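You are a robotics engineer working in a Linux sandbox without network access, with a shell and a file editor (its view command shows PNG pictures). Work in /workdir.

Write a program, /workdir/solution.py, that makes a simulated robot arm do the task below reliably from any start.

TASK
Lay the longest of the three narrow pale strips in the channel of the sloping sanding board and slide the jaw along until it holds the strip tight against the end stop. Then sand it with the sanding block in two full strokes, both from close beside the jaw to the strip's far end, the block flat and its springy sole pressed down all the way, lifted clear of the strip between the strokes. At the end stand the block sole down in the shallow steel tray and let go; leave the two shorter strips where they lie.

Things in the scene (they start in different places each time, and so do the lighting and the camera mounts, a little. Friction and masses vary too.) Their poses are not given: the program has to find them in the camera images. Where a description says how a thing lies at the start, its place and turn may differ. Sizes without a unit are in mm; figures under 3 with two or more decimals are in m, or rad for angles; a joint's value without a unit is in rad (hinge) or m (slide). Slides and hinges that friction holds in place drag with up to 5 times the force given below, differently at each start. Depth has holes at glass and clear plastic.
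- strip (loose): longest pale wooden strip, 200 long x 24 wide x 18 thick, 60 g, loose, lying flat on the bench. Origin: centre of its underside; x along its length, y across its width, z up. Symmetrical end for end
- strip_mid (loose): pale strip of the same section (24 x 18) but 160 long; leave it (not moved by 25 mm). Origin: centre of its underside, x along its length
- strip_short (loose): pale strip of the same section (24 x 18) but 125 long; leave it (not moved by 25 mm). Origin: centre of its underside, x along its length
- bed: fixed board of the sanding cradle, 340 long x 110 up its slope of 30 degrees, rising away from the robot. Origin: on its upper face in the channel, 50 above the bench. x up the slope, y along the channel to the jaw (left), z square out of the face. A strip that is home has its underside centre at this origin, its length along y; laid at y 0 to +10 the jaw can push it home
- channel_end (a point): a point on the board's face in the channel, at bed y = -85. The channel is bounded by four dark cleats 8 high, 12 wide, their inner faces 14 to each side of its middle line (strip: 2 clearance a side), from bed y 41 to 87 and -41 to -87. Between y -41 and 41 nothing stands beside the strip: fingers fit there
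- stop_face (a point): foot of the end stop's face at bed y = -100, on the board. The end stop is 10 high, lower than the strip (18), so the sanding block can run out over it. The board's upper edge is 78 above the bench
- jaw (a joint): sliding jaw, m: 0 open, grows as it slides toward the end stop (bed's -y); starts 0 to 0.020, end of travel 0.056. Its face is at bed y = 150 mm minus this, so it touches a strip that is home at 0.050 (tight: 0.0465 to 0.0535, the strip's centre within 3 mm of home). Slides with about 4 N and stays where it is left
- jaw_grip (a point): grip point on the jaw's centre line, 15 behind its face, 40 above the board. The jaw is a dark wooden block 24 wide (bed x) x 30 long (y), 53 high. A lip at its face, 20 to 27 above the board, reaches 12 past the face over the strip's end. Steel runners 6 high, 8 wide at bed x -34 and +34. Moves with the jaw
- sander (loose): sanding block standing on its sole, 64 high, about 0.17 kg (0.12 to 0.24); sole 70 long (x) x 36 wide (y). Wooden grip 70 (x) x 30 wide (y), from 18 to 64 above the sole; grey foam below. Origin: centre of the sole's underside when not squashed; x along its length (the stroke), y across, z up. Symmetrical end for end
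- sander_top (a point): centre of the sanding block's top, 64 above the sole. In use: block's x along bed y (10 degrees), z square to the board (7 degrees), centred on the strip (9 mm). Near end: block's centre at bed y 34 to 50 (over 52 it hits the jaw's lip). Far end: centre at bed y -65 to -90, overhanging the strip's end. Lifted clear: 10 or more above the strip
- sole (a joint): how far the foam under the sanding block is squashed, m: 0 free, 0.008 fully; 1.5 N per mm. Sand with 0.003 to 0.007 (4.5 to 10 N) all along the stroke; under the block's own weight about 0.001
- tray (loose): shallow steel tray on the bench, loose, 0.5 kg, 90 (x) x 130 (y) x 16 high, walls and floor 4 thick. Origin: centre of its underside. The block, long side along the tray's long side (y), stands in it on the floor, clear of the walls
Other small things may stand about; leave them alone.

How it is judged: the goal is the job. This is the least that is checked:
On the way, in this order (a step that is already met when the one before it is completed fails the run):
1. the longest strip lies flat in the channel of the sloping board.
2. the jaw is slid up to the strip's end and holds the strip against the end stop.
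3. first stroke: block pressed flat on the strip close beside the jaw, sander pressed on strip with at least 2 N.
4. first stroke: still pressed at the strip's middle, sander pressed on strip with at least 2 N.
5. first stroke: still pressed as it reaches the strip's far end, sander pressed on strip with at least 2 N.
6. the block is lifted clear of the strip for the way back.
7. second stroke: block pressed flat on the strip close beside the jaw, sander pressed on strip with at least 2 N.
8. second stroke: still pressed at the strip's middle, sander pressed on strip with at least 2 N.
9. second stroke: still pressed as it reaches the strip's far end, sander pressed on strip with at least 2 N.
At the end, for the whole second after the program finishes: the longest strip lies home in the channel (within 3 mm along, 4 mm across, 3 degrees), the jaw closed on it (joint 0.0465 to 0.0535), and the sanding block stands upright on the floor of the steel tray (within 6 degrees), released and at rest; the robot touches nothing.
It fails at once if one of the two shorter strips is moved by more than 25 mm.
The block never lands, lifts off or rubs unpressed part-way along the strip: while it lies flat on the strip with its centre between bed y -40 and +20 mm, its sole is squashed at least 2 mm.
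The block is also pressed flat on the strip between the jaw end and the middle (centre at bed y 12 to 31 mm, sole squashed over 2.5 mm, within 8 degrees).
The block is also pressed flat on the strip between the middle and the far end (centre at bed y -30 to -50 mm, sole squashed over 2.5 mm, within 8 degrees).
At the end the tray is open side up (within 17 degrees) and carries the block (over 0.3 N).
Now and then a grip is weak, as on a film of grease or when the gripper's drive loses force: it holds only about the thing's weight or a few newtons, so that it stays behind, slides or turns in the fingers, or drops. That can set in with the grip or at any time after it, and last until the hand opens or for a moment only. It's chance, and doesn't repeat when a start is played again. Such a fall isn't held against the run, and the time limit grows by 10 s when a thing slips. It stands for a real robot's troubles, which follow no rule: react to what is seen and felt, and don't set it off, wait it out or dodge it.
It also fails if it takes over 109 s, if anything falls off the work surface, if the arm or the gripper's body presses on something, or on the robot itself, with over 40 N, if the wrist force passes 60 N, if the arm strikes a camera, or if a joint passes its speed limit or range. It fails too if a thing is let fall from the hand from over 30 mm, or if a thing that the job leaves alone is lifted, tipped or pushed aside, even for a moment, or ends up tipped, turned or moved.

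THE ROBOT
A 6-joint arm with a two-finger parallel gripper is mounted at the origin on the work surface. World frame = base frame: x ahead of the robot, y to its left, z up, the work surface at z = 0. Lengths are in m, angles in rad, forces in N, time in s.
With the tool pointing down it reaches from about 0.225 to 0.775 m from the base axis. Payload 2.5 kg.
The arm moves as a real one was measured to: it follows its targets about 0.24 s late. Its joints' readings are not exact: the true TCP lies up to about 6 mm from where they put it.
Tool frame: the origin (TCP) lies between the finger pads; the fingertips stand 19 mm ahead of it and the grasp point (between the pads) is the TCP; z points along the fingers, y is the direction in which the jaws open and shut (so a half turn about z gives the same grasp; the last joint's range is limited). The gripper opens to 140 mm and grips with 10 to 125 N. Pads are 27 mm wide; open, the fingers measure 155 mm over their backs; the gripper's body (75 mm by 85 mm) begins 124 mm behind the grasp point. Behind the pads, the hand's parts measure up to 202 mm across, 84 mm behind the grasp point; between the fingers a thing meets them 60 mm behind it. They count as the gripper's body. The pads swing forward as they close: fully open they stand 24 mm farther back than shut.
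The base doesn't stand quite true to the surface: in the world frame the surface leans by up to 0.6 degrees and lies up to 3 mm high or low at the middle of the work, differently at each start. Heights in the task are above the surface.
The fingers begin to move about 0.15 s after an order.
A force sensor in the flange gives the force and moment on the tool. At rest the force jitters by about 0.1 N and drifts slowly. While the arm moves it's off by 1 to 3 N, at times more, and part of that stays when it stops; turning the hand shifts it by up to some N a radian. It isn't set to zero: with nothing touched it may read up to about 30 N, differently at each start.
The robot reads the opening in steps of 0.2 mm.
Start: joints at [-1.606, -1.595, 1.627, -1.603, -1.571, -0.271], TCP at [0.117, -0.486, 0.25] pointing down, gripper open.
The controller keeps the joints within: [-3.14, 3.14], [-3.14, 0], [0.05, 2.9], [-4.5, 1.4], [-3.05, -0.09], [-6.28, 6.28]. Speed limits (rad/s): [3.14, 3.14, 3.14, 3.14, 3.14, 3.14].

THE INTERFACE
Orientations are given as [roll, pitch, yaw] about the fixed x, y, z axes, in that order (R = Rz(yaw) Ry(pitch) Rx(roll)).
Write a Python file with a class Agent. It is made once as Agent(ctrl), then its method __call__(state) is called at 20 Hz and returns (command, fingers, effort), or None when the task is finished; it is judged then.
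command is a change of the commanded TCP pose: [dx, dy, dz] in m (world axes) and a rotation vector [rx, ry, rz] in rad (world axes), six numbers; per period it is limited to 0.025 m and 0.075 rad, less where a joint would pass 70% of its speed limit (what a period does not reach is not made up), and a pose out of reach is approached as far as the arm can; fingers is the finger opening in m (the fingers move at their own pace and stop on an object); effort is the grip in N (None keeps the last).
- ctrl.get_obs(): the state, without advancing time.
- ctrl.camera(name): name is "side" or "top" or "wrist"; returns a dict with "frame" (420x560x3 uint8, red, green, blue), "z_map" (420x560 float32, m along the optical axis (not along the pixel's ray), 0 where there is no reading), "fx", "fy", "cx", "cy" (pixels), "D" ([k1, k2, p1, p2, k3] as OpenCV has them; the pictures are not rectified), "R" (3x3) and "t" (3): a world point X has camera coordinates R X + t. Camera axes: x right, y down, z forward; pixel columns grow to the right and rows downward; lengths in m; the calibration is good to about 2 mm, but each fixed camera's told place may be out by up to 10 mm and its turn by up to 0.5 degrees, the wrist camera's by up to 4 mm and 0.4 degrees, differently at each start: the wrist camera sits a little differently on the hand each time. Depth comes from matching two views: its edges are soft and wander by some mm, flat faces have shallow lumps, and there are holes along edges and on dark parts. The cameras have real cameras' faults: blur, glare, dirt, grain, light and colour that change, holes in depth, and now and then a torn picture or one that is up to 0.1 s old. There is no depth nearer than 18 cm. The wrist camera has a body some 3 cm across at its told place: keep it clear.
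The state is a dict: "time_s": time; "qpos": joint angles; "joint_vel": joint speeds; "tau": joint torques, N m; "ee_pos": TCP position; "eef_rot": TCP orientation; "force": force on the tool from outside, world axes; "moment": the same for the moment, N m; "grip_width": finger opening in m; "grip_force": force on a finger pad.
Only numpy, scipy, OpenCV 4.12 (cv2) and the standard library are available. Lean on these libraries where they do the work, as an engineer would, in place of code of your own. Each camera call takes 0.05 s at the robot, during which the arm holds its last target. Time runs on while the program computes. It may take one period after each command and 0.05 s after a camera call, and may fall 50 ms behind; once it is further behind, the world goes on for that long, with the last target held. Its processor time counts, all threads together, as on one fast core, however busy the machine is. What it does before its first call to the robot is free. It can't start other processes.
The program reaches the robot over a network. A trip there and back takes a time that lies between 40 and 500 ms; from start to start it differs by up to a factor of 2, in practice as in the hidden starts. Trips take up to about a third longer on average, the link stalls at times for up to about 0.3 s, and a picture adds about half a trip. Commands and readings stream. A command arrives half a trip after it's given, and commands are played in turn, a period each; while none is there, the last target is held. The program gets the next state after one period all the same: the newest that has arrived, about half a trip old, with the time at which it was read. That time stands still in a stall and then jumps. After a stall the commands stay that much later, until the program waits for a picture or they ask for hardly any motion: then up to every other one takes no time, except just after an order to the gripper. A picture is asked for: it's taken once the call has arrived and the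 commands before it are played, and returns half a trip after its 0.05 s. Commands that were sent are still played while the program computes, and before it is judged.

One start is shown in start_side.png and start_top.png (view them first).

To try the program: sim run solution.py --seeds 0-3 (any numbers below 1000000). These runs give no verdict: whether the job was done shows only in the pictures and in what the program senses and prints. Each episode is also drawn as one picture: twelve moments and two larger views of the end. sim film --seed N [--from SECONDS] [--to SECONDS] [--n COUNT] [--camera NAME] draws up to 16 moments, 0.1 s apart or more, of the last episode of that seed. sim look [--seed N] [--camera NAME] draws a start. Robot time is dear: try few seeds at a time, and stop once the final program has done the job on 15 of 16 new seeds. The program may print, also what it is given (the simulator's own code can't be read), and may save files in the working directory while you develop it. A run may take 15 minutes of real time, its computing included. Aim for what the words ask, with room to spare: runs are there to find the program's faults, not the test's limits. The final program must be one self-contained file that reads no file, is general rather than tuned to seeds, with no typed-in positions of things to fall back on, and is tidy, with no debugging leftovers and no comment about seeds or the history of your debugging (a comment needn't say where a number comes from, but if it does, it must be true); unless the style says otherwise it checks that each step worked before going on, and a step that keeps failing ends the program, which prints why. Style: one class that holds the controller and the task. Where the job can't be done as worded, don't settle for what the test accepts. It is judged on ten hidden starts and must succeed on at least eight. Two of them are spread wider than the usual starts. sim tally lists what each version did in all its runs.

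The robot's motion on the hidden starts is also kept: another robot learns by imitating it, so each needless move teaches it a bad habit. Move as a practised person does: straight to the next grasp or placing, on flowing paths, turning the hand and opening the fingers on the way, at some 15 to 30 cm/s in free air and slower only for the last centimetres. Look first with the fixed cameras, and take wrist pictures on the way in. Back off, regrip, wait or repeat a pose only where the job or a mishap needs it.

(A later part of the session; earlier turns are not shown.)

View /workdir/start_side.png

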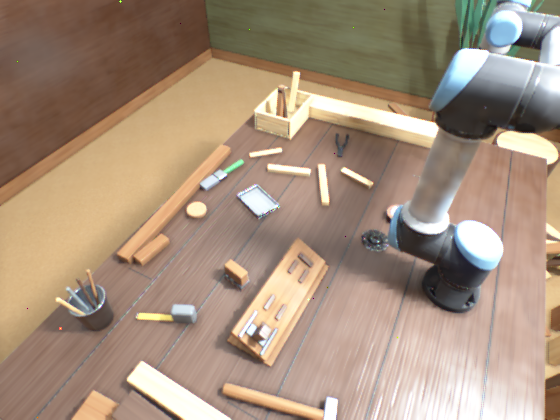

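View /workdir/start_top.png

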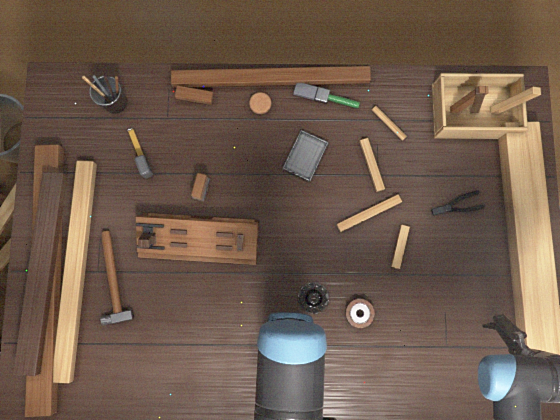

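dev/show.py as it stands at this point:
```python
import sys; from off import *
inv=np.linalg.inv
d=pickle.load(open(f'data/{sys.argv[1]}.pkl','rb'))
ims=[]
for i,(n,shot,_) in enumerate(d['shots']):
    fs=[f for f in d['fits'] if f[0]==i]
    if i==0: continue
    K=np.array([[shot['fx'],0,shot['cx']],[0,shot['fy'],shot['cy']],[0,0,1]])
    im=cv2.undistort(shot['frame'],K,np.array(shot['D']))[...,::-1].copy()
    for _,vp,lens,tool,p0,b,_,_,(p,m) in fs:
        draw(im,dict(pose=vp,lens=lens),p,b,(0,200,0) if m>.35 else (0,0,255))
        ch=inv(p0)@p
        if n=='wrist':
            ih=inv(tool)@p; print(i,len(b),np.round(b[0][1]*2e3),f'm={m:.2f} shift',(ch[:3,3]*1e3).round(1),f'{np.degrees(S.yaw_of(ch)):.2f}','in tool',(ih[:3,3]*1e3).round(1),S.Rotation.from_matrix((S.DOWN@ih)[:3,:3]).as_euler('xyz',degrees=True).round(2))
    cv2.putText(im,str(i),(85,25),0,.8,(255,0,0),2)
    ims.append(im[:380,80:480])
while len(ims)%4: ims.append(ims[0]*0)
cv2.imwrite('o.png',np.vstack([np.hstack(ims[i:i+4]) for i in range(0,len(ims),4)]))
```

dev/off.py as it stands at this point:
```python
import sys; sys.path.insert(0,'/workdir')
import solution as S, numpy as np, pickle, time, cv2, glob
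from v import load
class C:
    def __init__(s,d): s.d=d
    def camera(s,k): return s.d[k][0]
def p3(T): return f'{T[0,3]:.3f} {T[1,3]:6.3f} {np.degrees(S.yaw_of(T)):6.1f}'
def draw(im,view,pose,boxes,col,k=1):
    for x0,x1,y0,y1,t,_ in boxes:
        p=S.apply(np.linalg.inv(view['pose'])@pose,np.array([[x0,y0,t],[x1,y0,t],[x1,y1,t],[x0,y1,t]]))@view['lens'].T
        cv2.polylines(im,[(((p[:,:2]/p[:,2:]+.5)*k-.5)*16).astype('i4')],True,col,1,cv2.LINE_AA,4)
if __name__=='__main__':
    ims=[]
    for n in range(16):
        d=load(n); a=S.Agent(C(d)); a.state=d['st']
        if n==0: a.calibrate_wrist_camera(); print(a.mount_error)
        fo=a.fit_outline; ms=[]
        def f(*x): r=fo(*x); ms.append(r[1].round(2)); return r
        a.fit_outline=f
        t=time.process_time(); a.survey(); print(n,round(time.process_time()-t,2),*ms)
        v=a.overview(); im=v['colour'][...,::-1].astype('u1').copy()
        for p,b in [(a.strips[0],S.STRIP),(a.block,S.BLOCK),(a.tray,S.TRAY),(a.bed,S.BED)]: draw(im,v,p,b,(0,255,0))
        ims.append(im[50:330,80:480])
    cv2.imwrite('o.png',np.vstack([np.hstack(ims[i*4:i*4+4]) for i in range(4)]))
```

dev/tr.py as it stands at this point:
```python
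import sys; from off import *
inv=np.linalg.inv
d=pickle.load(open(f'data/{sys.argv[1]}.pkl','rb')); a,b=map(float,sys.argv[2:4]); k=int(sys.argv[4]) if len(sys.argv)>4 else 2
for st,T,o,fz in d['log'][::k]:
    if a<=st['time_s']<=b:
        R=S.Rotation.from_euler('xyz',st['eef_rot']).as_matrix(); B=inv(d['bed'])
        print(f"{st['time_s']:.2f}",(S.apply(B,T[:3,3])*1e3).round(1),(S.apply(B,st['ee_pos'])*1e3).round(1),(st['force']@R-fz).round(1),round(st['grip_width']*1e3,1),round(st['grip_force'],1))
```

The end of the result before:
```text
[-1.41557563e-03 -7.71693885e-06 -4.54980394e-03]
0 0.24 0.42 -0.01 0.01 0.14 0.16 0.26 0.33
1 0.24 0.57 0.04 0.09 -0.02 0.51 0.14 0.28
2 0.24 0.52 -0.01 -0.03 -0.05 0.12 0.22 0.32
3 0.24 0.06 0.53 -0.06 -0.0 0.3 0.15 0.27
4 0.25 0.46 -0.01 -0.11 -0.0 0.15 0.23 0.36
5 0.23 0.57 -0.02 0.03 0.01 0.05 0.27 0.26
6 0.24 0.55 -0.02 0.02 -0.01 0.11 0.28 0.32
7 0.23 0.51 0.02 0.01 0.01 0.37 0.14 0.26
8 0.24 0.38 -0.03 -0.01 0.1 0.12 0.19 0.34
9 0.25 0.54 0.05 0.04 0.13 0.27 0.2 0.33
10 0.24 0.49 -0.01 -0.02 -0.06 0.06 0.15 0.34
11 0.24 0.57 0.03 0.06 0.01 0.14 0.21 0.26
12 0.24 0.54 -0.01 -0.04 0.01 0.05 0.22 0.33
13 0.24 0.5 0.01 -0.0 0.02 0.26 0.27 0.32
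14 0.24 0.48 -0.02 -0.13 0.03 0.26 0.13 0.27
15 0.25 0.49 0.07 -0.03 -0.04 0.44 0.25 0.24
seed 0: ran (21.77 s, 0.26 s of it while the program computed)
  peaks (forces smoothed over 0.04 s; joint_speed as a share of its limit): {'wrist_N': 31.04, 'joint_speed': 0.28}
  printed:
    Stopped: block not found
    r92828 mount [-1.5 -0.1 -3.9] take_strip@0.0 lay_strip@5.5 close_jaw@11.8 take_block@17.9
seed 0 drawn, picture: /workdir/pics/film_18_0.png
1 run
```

```bash
cd /workdir/dev; python3 show.py r92828; python3 tr.py r92828 9 19
```

View /workdir/dev/o.png

```text
2 1 200.0 m=0.71 shift [-1.3  3.7 -0. ] 1.70 in tool [ -4.4  -5.9 117.3] [ 0.58 -0.05  1.43]
3 1 200.0 m=0.59 shift [-0.6  0.3  0. ] -0.13 in tool [-0.6 -0.3 23.8] [ 0.   -0.02 -0.13]
3 6 110.0 m=0.35 shift [0.8 3.4 0. ] 1.34 in tool [ 1.7 -0.9 79.4] [ 4.000e-02 -8.500e-01  9.134e+01]
4 1 200.0 m=0.61 shift [-1.1 -0.  -0. ] -0.10 in tool [189.9   0.3  87.8] [ 0.01  0.21 -0.11]
4 1 24.0 m=0.73 shift [ 2.3 -1.2 -0. ] -0.00 in tool [208.3  -2.1  88. ] [-1.000e-02 -1.000e-02  8.999e+01]
5 1 70.0 m=0.02 shift [ 0.3  2.8 -0. ] -1.06 in tool [  6.4  -3.1 148.6] [ 0.04  0.14 -0.84]
9.01 [-0.3  5.4 40. ] [ 0.3  3.2 74.9] [ 0.3 -0.3 -1.3] 22.9 20.2
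9.10 [-0.3  5.4 36.5] [ 0.2  3.7 69.9] [-0.5 -0.1 -0.4] 22.9 20.1
9.18 [-0.3  5.4 34.5] [ 0.1  4.1 64.7] [-0.5 -1.  -1. ] 22.9 20.1
9.30 [-0.3  5.4 33.8] [-0.1  4.7 55.7] [-0.2 -0.5  0.2] 22.9 20.1
9.40 [-0.3  5.4 33.8] [-0.3  5.1 49.4] [ 0.1  0.1 -0.6] 22.9 20.1
9.45 [-0.3  5.4 33.8] [-0.3  5.2 46.6] [-0.4 -0.5 -0.5] 22.9 20.1
9.60 [-0.3  5.4 33.8] [-0.4  5.3 39.9] [ 0.2 -1.  -0.8] 22.9 20.1
9.70 [-0.3  5.4 33.2] [-0.4  5.3 37. ] [ 0.3 -0.5  0. ] 22.9 20.1
9.78 [-0.3  5.4 32. ] [-0.4  5.3 35.5] [ 0.3 -0.3 -0.2] 22.9 20.1
9.90 [-0.3  5.4 30.8] [-0.4  5.4 34.5] [-0.3 -0.6 -0.9] 22.9 20.1
9.99 [-0.3  5.4 29.6] [-0.4  5.4 34.1] [ 0.2 -0.7 -1.1] 22.9 20.1
10.10 [-0.3  5.4 28.9] [-0.4  5.4 33.9] [ 0.  -0.8 -1.4] 22.9 20.1
10.21 [-0.3  5.4 28.4] [-0.4  5.4 33.4] [-0.2 -0.4 -0.6] 22.9 20.1
10.30 [-0.3  5.4 27.6] [-0.4  5.4 32.6] [ 0.2 -1.2 -0.6] 22.9 20.1
10.39 [-0.3  5.4 26.7] [-0.4  5.4 31.7] [-0.7 -0.1 -0. ] 22.9 20.1
10.51 [-0.3  5.4 25.5] [-0.4  5.4 30.4] [-1.1 -0.5 -0.5] 22.9 20.1
10.60 [-0.3  5.4 24.6] [-0.4  5.4 29.6] [-0.7 -1.1 -0.7] 22.9 20.1
10.68 [-0.3  5.4 24. ] [-0.4  5.4 29. ] [-0.6 -1.3 -0.4] 22.9 20.1
10.80 [-0.3  5.4 23.1] [-0.4  5.4 28.1] [-0.5 -0.4 -0.8] 22.9 20.1
10.91 [-0.3  5.4 23.1] [-0.4  5.4 27.2] [-0.8 -1.  -0.4] 22.9 20.1
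11.01 [-0.3  5.4 23.1] [-0.4  5.4 26.2] [-0.7 -0.4  0.3] 22.9 20.1
11.11 [-0.3  5.4 23.1] [-0.4  5.4 25.3] [-0.1  0.4 -0.1] 22.9 20.1
11.21 [-0.3  5.4 23.1] [-0.4  5.4 24.4] [-0.5  0.3  0.1] 22.9 20.1
11.31 [-0.3  5.4 23.3] [-0.4  5.4 23.8] [ 0.2  1.7 -5.7] 22.9 20.7
11.38 [-0.3  5.4 23.3] [-0.3  5.4 23.7] [  1.2   4.7 -17.7] 22.9 21.7
11.51 [-0.3  5.4 23.3] [-0.1  5.4 23.7] [  1.6   5.6 -22.5] 22.9 22.2
11.59 [-0.3  5.4 23.3] [-0.   5.4 23.6] [  1.5   5.5 -24.6] 22.9 22.3
11.71 [-0.3  5.4 23.3] [-0.   5.4 23.7] [  1.5   5.1 -22.9] 22.9 22.2
11.80 [-0.3  5.4 23.3] [-0.1  5.4 23.6] [-1.  -0.6 -0.4] 28.9 0.0
11.91 [-0.3  5.4 26.6] [-0.3  5.4 23.3] [-0.4 -0.7 -0.5] 42.0 0.0
11.98 [-0.2  5.5 34.1] [-0.3  5.4 23.3] [-0.7 -1.  -0.1] 42.0 0.0
12.09 [-0.2  5.7 45.8] [-0.3  5.4 23.3] [-0.8 -1.2 -0.1] 42.0 0.0
12.20 [-0.1 10.8 59.2] [-0.3  5.4 23.3] [-0.7 -1.  -0.1] 42.0 0.0
12.31 [-0.  23.8 69.9] [-0.4  5.4 24. ] [-1.  -0.5 -0.4] 42.0 0.0
12.40 [-0.  44.5 77.9] [-0.4  5.4 26.5] [-0.6  0.3  0.1] 42.0 0.0
12.51 [-0.  71.5 83.5] [-0.3  5.5 32.9] [-1.5 -0.8  0.5] 42.0 0.0
12.59 [-0.  99.1 87.1] [-0.2  6.1 39.8] [-0.9 -0.3  0.1] 42.0 0.0
12.68 [ -0.  126.8  88.9] [ 0.  9. 49.] [ 1.1 -0.3 -0.1] 42.0 0.0
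12.81 [ -0.  154.8  88.9] [ 0.3 20.  61.6] [-0.1 -0.7 -0.7] 28.0 0.0
12.89 [ -0.  178.1  88.5] [ 0.5 32.9 69. ] [ 1.4 -0.4 -0.5] 7.2 0.0
12.99 [ -0.  193.5  88.2] [ 0.8 53.3 76.1] [ 1.3 -0.5 -0.9] 2.1 0.0
13.10 [ -0.  200.8  88. ] [ 1.2 79.4 81.8] [-1.  -0.5  0.3] 2.1 0.0
13.20 [ -0.  201.5  88. ] [  1.5 105.5  85.2] [ 0.4 -0.7 -1.1] 2.1 0.0
13.31 [ -0.  201.5  88. ] [  1.7 134.2  87. ] [-0.5 -0.4 -0.3] 2.1 0.0
13.41 [ -0.  201.5  88. ] [  1.5 158.2  87.7] [-1.6 -0.8 -0.5] 2.1 0.0
13.97 [ -0.  200.6  84.9] [  0.  200.8  88. ] [ 1.7 -0.2 -0.7] 2.1 0.0
14.07 [ -0.  198.5  77.7] [  0.  201.2  88. ] [ 1.4 -0.5  0.6] 2.1 0.0
14.18 [ -0.  195.1  67.2] [  0.  201.4  88. ] [ 1.6 -0.8  0.4] 2.1 0.0
14.27 [ -0.  190.6  57.3] [  0.  201.4  88. ] [ 1.9 -0.2 -0.1] 2.1 0.0
14.36 [ -0.  186.   51.6] [  0.  201.3  87.4] [ 1.7 -0.5  0.4] 2.1 0.0
14.48 [ -0. 181.  50.] [1.000e-01 2.004e+02 8.390e+01] [ 1.5 -1.  -0.2] 2.1 0.0
14.57 [ -0. 176.  50.] [1.000e-01 1.987e+02 7.820e+01] [ 1.5 -1.3  0.1] 2.1 0.0
14.65 [ -0. 171.  50.] [1.000e-01 1.967e+02 7.220e+01] [ 1.3 -0.7  1.2] 2.1 0.0
14.78 [ -0. 166.  50.] [  0.  192.   61.9] [ 1.2 -1.3  0.5] 2.1 0.0
14.88 [ -0. 161.  50.] [ -0.  188.2  56.6] [ 2.  -1.2  1.7] 2.1 0.0
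14.97 [ -0. 156.  50.] [ -0.  183.7  53.1] [ 0.8 -0.4  1. ] 2.1 0.0
15.04 [ -0.  151.5  50. ] [  0.  181.1  52. ] [-11.2   2.4  -9.1] 2.1 6.1
15.18 [ -0.  148.4  50. ] [  0.2 175.6  51.5] [-11.8   2.1 -11. ] 2.1 6.2
15.27 [ -0.  146.8  50. ] [  0.2 171.5  51.2] [-11.1   2.4 -10.7] 2.1 6.2
15.37 [ -0.  146.5  50. ] [  0.2 166.5  51.1] [-11.    2.9 -10.2] 2.1 6.2
15.47 [ -0.  146.5  50. ] [  0.2 161.2  51. ] [-10.9   3.4 -11.7] 2.1 6.2
15.58 [ -0.  146.5  50. ] [1.000e-01 1.564e+02 5.090e+01] [-10.7   2.4 -10.8] 2.1 6.2
15.68 [ -0.  146.5  50. ] [1.00e-01 1.53e+02 5.09e+01] [-11.7   2.2 -11. ] 2.1 6.1
15.78 [ -0.  146.2  50. ] [1.000e-01 1.509e+02 5.090e+01] [-11.5   3.3 -11.1] 2.1 6.1
15.86 [ -0.  145.6  50. ] [1.000e-01 1.497e+02 5.090e+01] [-11.    3.5 -11.8] 2.1 6.0
15.95 [ -0. 145.  50.] [1.000e-01 1.491e+02 5.090e+01] [-11.9   3.2 -11.7] 2.1 6.0
16.08 [ -0.  144.4  50. ] [1.000e-01 1.487e+02 5.090e+01] [-11.3   3.1 -11.5] 2.1 6.0
16.18 [ -0.  143.8  50. ] [1.000e-01 1.485e+02 5.090e+01] [-11.4   3.2 -11.7] 2.1 6.0
16.27 [ -0.  143.2  50. ] [1.000e-01 1.482e+02 5.090e+01] [-11.7   2.8 -11.8] 2.1 6.1
16.37 [ -0.  142.8  50. ] [1.000e-01 1.478e+02 5.090e+01] [-11.2   3.2 -12.3] 2.1 6.1
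16.40 [ -0.  142.7  50. ] [1.000e-01 1.477e+02 5.090e+01] [-11.1   3.7 -12. ] 2.1 6.1
16.57 [ -0.  142.1  50. ] [1.000e-01 1.467e+02 5.090e+01] [-11.5   2.9 -11.2] 2.1 6.1
16.68 [ -0.  141.5  50. ] [1.000e-01 1.461e+02 5.090e+01] [-11.7   3.1 -11.6] 2.1 6.1
16.77 [ -0.  140.9  50. ] [1.000e-01 1.456e+02 5.090e+01] [-11.6   3.3 -11.3] 2.1 6.1
16.87 [ -0.  140.3  50. ] [1.000e-01 1.452e+02 5.090e+01] [-11.5   3.  -11.2] 2.1 6.1
16.96 [ -0.  139.9  50. ] [1.000e-01 1.449e+02 5.090e+01] [-10.7   3.3 -11.2] 2.1 6.1
17.07 [ -0.  139.3  50. ] [1.000e-01 1.443e+02 5.090e+01] [-11.7   2.7 -11.9] 2.1 6.1
17.18 [ -0.  138.8  50. ] [1.000e-01 1.438e+02 5.090e+01] [-11.3   3.  -11.9] 2.1 6.1
17.26 [ -0.  138.3  50. ] [1.000e-01 1.433e+02 5.090e+01] [-11.    3.1 -11.7] 2.1 6.1
17.37 [ -0.  137.7  50. ] [  0.  142.7  50.9] [-10.6   3.2 -11.5] 2.1 6.1
17.48 [ -0.  137.3  50. ] [  0.  142.2  50.9] [-10.4   3.7 -11.5] 2.1 6.1
17.57 [ -0.  136.7  50. ] [  0.  141.7  50.8] [-10.5   4.4 -10.3] 2.1 6.1
17.67 [ -0.  136.4  50. ] [  0.  141.4  50.9] [-13.    3.9  -9.5] 2.1 7.6
17.74 [ -0.  136.3  50. ] [  0.  141.3  50.9] [-16.1   3.6  -8. ] 2.1 8.9
17.88 [ -0.  139.4  50. ] [  0.  141.1  51. ] [-21.2   2.4  -4.4] 2.1 11.2
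17.97 [  0.6 141.   51. ] [ -0. 141.  51.] [-24.2   1.2  -2.5] 2.1 12.9
18.07 [  4.9 142.7  58.2] [ -0.  140.8  51. ] [-28.3  -0.2  -0.5] 2.1 14.6
18.18 [ 13.2 143.9  71.7] [ -0.  140.7  51.1] [-30.   -0.8   2.1] 2.1 15.7
18.27 [ 25.1 138.4  84.6] [ -0. 141.  51.] [-24.2   0.6  -2.1] 2.1 12.8
18.38 [ 38.  125.3  91.5] [ -0.  141.3  51. ] [-15.3   1.4  -4.4] 2.1 8.2
18.48 [ 50.3 105.3  89.3] [  0.2 141.6  51.7] [-9.1  0.4 12.8] 2.1 5.5
18.57 [62.1 81.1 81.6] [  2.9 141.9  55.9] [0.1 0.2 2.3] 2.1 0.7
18.68 [73.9 56.9 73.9] [ 10.1 142.   65.5] [0.7 0.8 0.6] 2.1 0.0
18.77 [85.7 32.7 66.2] [ 18.2 139.5  74.6] [ 1.4 -1.8  0.6] 2.9 0.0
18.88 [97.6  8.5 58.5] [ 30.8 129.6  82.8] [-0.1 -1.3  0.7] 28.6 0.0
18.98 [109.4 -15.7  50.8] [ 41.7 115.9  84.6] [1.  1.2 0.3] 51.4 0.0
```

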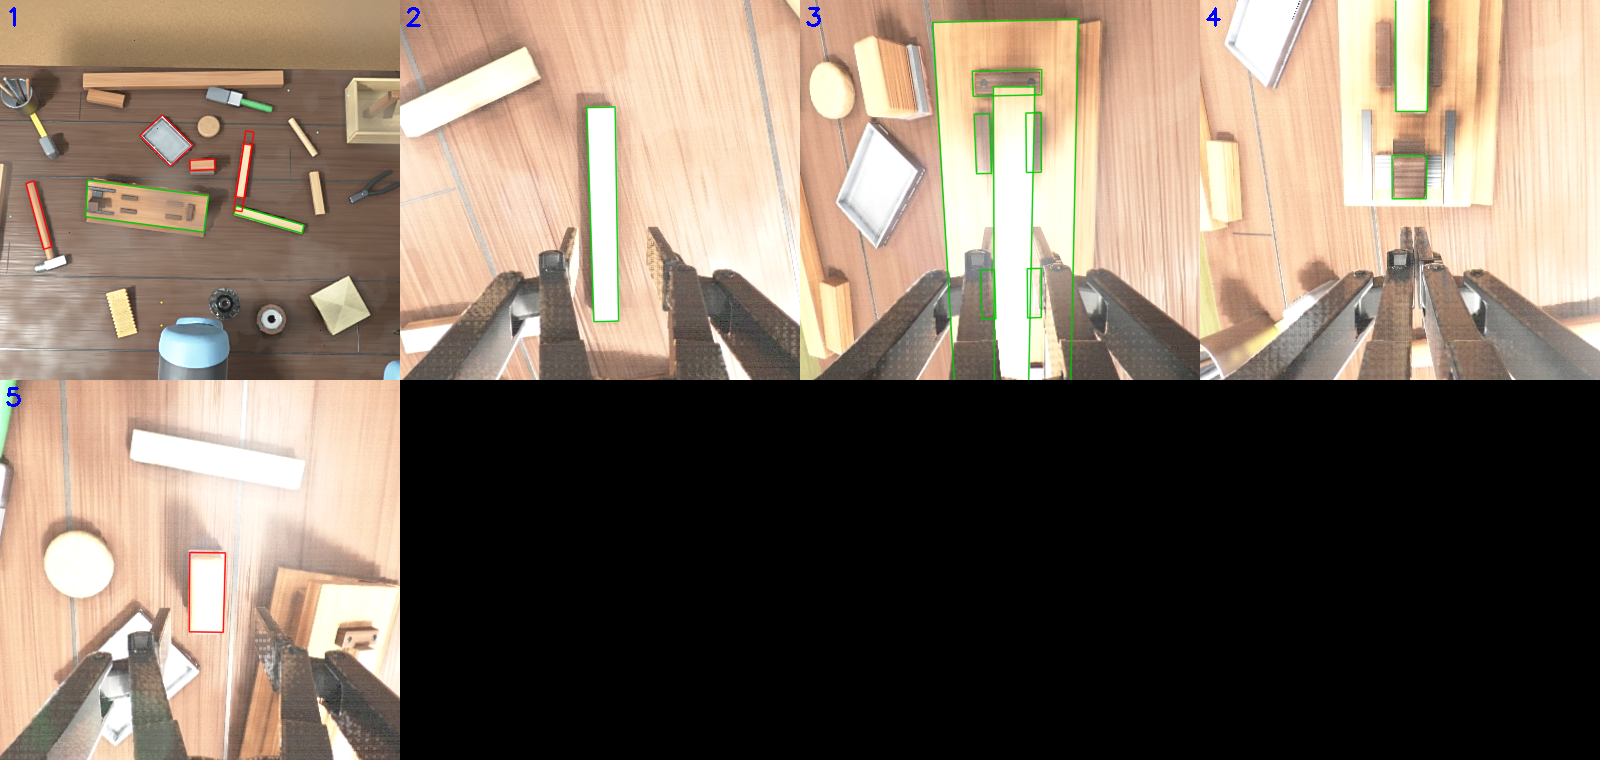

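```bash
cd /workdir/dev; cat > pr.py <<'E'
import sys; from off import *
np.set_printoptions(linewidth=200,suppress=True,precision=2)
d=pickle.load(open(f'data/{sys.argv[1]}.pkl','rb')); i=int(sys.argv[2]); j=int(sys.argv[3]) if len(sys.argv)>3 else 0
n,shot,_=d['shots'][i]; f=[f for f in d['fits'] if f[0]==i][j]
a=S.Agent(C({n:[shot]})); v=a.picture(n); v['pose']=f[1]; p=f[-1][0]
off=np.linspace(-.005,.005,101)
c,nr,D,Cc,s=a.edge_profiles(v,p,f[5],off)
for k in range(len(c)): print((c[k]*1e3).round(0),nr[k,:2],f'depth {off[D[k].argmax()]*1e3:5.1f} {D[k].max():.2f} col {off[Cc[k].argmax()]*1e3:5.1f} {Cc[k].max():.2f} sight {s[k,50]:.2f}')
h=a.points(v,p)[...,2]; t=f[5][0][4]
hm=cv2.applyColorMap(np.clip(np.nan_to_num((h-t+.02)/.025*255),0,255).astype(np.uint8),cv2.COLORMAP_TURBO); hm[np.isnan(h)]=0
ims=[]
for im in (v['colour'][...,::-1].astype('u1'),hm):
    im=cv2.resize(im,None,fx=3,fy=3,interpolation=cv2.INTER_NEAREST); draw(im,v,p,f[5],(255,0,255),3); ims.append(im[0:1000,500:1250])
cv2.imwrite('o.png',np.hstack(ims))
E
python3 pr.py r92828 3 0;python3 pr.py r92828 3 1 | grep -v 'sight 0.00'; python3 pr.py r92828 5
```

View /workdir/dev/o.png

```text
[-89. -12.  18.] [ 0. -1.] depth  -0.2 0.71 col   0.8 0.87 sight 0.79
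[-67. -12.  18.] [ 0. -1.] depth  -0.2 0.90 col   0.7 0.72 sight 1.00
[-44. -12.  18.] [ 0. -1.] depth  -0.3 0.93 col   0.4 0.66 sight 1.00
[-22. -12.  18.] [ 0. -1.] depth  -1.2 0.39 col   0.1 0.52 sight 0.43
[  0. -12.  18.] [ 0. -1.] depth  -4.9 0.00 col  -1.5 0.49 sight 0.00
[ 22. -12.  18.] [ 0. -1.] depth   0.0 0.79 col   0.4 0.72 sight 1.00
[ 44. -12.  18.] [ 0. -1.] depth  -0.5 0.90 col   0.2 0.83 sight 1.00
[ 67. -12.  18.] [ 0. -1.] depth  -0.4 0.93 col   0.1 0.94 sight 1.00
[ 89. -12.  18.] [ 0. -1.] depth  -0.8 0.92 col  -0.2 0.92 sight 1.00
[100.   0.  18.] [1. 0.] depth  -0.1 0.94 col   0.3 0.94 sight 1.00
[89. 12. 18.] [0. 1.] depth  -0.4 0.78 col   0.3 0.93 sight 1.00
[67. 12. 18.] [0. 1.] depth  -1.0 0.94 col   0.0 0.95 sight 1.00
[44. 12. 18.] [0. 1.] depth  -0.9 0.94 col  -0.1 0.83 sight 1.00
[22. 12. 18.] [0. 1.] depth  -1.0 0.78 col  -0.3 0.72 sight 1.00
[ 0. 12. 18.] [0. 1.] depth  -5.0 0.01 col  -3.1 0.49 sight 0.00
[-22.  12.  18.] [0. 1.] depth  -2.7 0.01 col  -2.8 0.20 sight 0.00
[-44.  12.  18.] [0. 1.] depth  -2.7 0.09 col  -2.7 0.20 sight 0.00
[-67.  12.  18.] [0. 1.] depth  -4.7 0.03 col  -4.7 0.09 sight 0.00
[-89.  12.  18.] [0. 1.] depth  -5.0 -0.00 col  -5.0 0.00 sight 0.00
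[-100.    0.   18.] [-1.  0.] depth  -5.0 -0.00 col  -5.0 0.00 sight 0.00
[ -44. -155.    0.] [ 0. -1.] depth  -0.3 0.94 col   0.1 0.94 sight 1.00
[ -22. -155.    0.] [ 0. -1.] depth  -0.8 0.93 col   0.1 0.92 sight 1.00
[  -0. -155.    0.] [ 0. -1.] depth  -0.3 0.93 col   0.4 0.93 sight 1.00
[  22. -155.    0.] [ 0. -1.] depth  -0.9 0.90 col   0.2 0.94 sight 1.00
[  44. -155.    0.] [ 0. -1.] depth  -0.7 0.90 col   0.2 0.91 sight 1.00
[  55. -143.    0.] [1. 0.] depth  -1.6 0.94 col  -0.6 0.91 sight 1.00
[  55. -119.    0.] [1. 0.] depth  -1.7 0.90 col  -0.4 0.91 sight 1.00
[ 55. -94.   0.] [1. 0.] depth  -2.2 0.90 col  -0.6 0.93 sight 1.00
[ 55. -70.   0.] [1. 0.] depth  -2.1 0.94 col  -0.4 0.91 sight 1.00
[ 55. -46.   0.] [1. 0.] depth  -1.9 0.90 col  -0.5 0.91 sight 1.00
[ 55. -21.   0.] [1. 0.] depth  -1.9 0.92 col  -0.4 0.89 sight 1.00
[55.  3.  0.] [1. 0.] depth  -2.0 0.91 col  -0.4 0.88 sight 1.00
[55. 27.  0.] [1. 0.] depth  -1.7 0.90 col  -0.3 0.89 sight 1.00
[55. 51.  0.] [1. 0.] depth  -1.1 0.07 col  -0.1 0.39 sight 0.07
[ 55. 100.   0.] [1. 0.] depth  -1.5 0.22 col  -0.2 0.81 sight 0.50
[-55.  51.   0.] [-1.  0.] depth  -0.1 0.11 col   0.8 0.29 sight 0.14
[-55.  27.   0.] [-1.  0.] depth  -0.5 0.79 col  -0.8 0.78 sight 1.00
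[-55.   3.   0.] [-1.  0.] depth  -0.4 0.78 col  -0.6 0.78 sight 1.00
[-55. -21.   0.] [-1.  0.] depth  -1.3 0.80 col  -0.7 0.80 sight 1.00
[-55. -46.   0.] [-1.  0.] depth  -0.9 0.83 col  -0.7 0.83 sight 1.00
[-55. -70.   0.] [-1.  0.] depth  -0.8 0.85 col  -0.8 0.83 sight 1.00
[-55. -94.   0.] [-1.  0.] depth  -0.9 0.86 col  -0.5 0.86 sight 1.00
[ -55. -119.    0.] [-1.  0.] depth   0.3 0.82 col  -0.8 0.92 sight 1.00
[ -55. -143.    0.] [-1.  0.] depth  -0.1 0.88 col  -0.8 0.92 sight 1.00
[-20. -87.   8.] [ 0. -1.] depth   1.0 0.29 col   1.2 0.76 sight 0.36
[-20. -41.   8.] [0. 1.] depth   0.3 0.33 col  -1.2 0.80 sight 0.50
[-26. -52.   8.] [-1.  0.] depth  -0.3 0.74 col  -0.1 0.90 sight 1.00
[-26. -76.   8.] [-1.  0.] depth  -0.1 0.81 col   0.3 0.78 sight 1.00
[-20.  87.   8.] [0. 1.] depth  -1.3 0.46 col  -1.6 0.53 sight 0.71
[ 20. -87.   8.] [ 0. -1.] depth   0.4 0.76 col   4.0 0.75 sight 1.00
[ 26. -76.   8.] [1. 0.] depth  -0.5 0.78 col  -0.3 0.87 sight 1.00
[ 26. -52.   8.] [1. 0.] depth  -0.3 0.81 col   0.0 0.82 sight 1.00
[ 20. -41.   8.] [0. 1.] depth  -1.4 0.79 col  -1.9 0.73 sight 1.00
[ 14. -52.   4.] [-1.  0.] depth  -0.8 0.29 col  -0.8 0.85 sight 0.21
[ 14. -76.   4.] [-1.  0.] depth  -0.4 0.41 col  -0.7 0.83 sight 0.71
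[ -17. -118.   10.] [ 0. -1.] depth  -1.6 0.79 col  -0.8 0.83 sight 1.00
[   0. -118.   10.] [ 0. -1.] depth  -1.0 0.83 col   2.8 0.80 sight 1.00
[  17. -118.   10.] [ 0. -1.] depth  -1.1 0.78 col   1.9 0.88 sight 1.00
[  26. -109.   10.] [1. 0.] depth  -1.5 0.77 col  -1.3 0.88 sight 1.00
[  17. -100.    5.] [0. 1.] depth  -1.7 0.59 col   3.0 0.75 sight 0.79
[ -17. -100.    5.] [0. 1.] depth  -1.8 0.13 col  -1.1 0.53 sight 0.21
[ -26. -109.   10.] [-1.  0.] depth  -1.3 0.74 col  -0.9 0.90 sight 1.00
[-23. -15.  64.] [ 0. -1.] depth  -1.6 0.85 col   0.2 0.83 sight 1.00
[  0. -15.  64.] [ 0. -1.] depth  -1.4 0.83 col  -0.2 0.87 sight 1.00
[ 23. -15.  64.] [ 0. -1.] depth  -1.7 0.74 col  -0.3 0.82 sight 1.00
[35. -8. 54.] [1. 0.] depth  -3.9 0.60 col   1.1 0.85 sight 1.00
[35.  8. 54.] [1. 0.] depth  -4.0 0.59 col   1.5 0.87 sight 1.00
[23. 15. 64.] [0. 1.] depth  -1.0 0.77 col   0.1 0.93 sight 1.00
[ 0. 15. 64.] [0. 1.] depth  -1.5 0.81 col   0.1 0.94 sight 1.00
[-23.  15.  64.] [0. 1.] depth  -0.6 0.83 col  -1.3 0.86 sight 1.00
[-35.   8.  64.] [-1.  0.] depth  -0.3 0.81 col   1.9 0.87 sight 1.00
[-35.  -8.  64.] [-1.  0.] depth   0.2 0.72 col   1.6 0.87 sight 1.00
```

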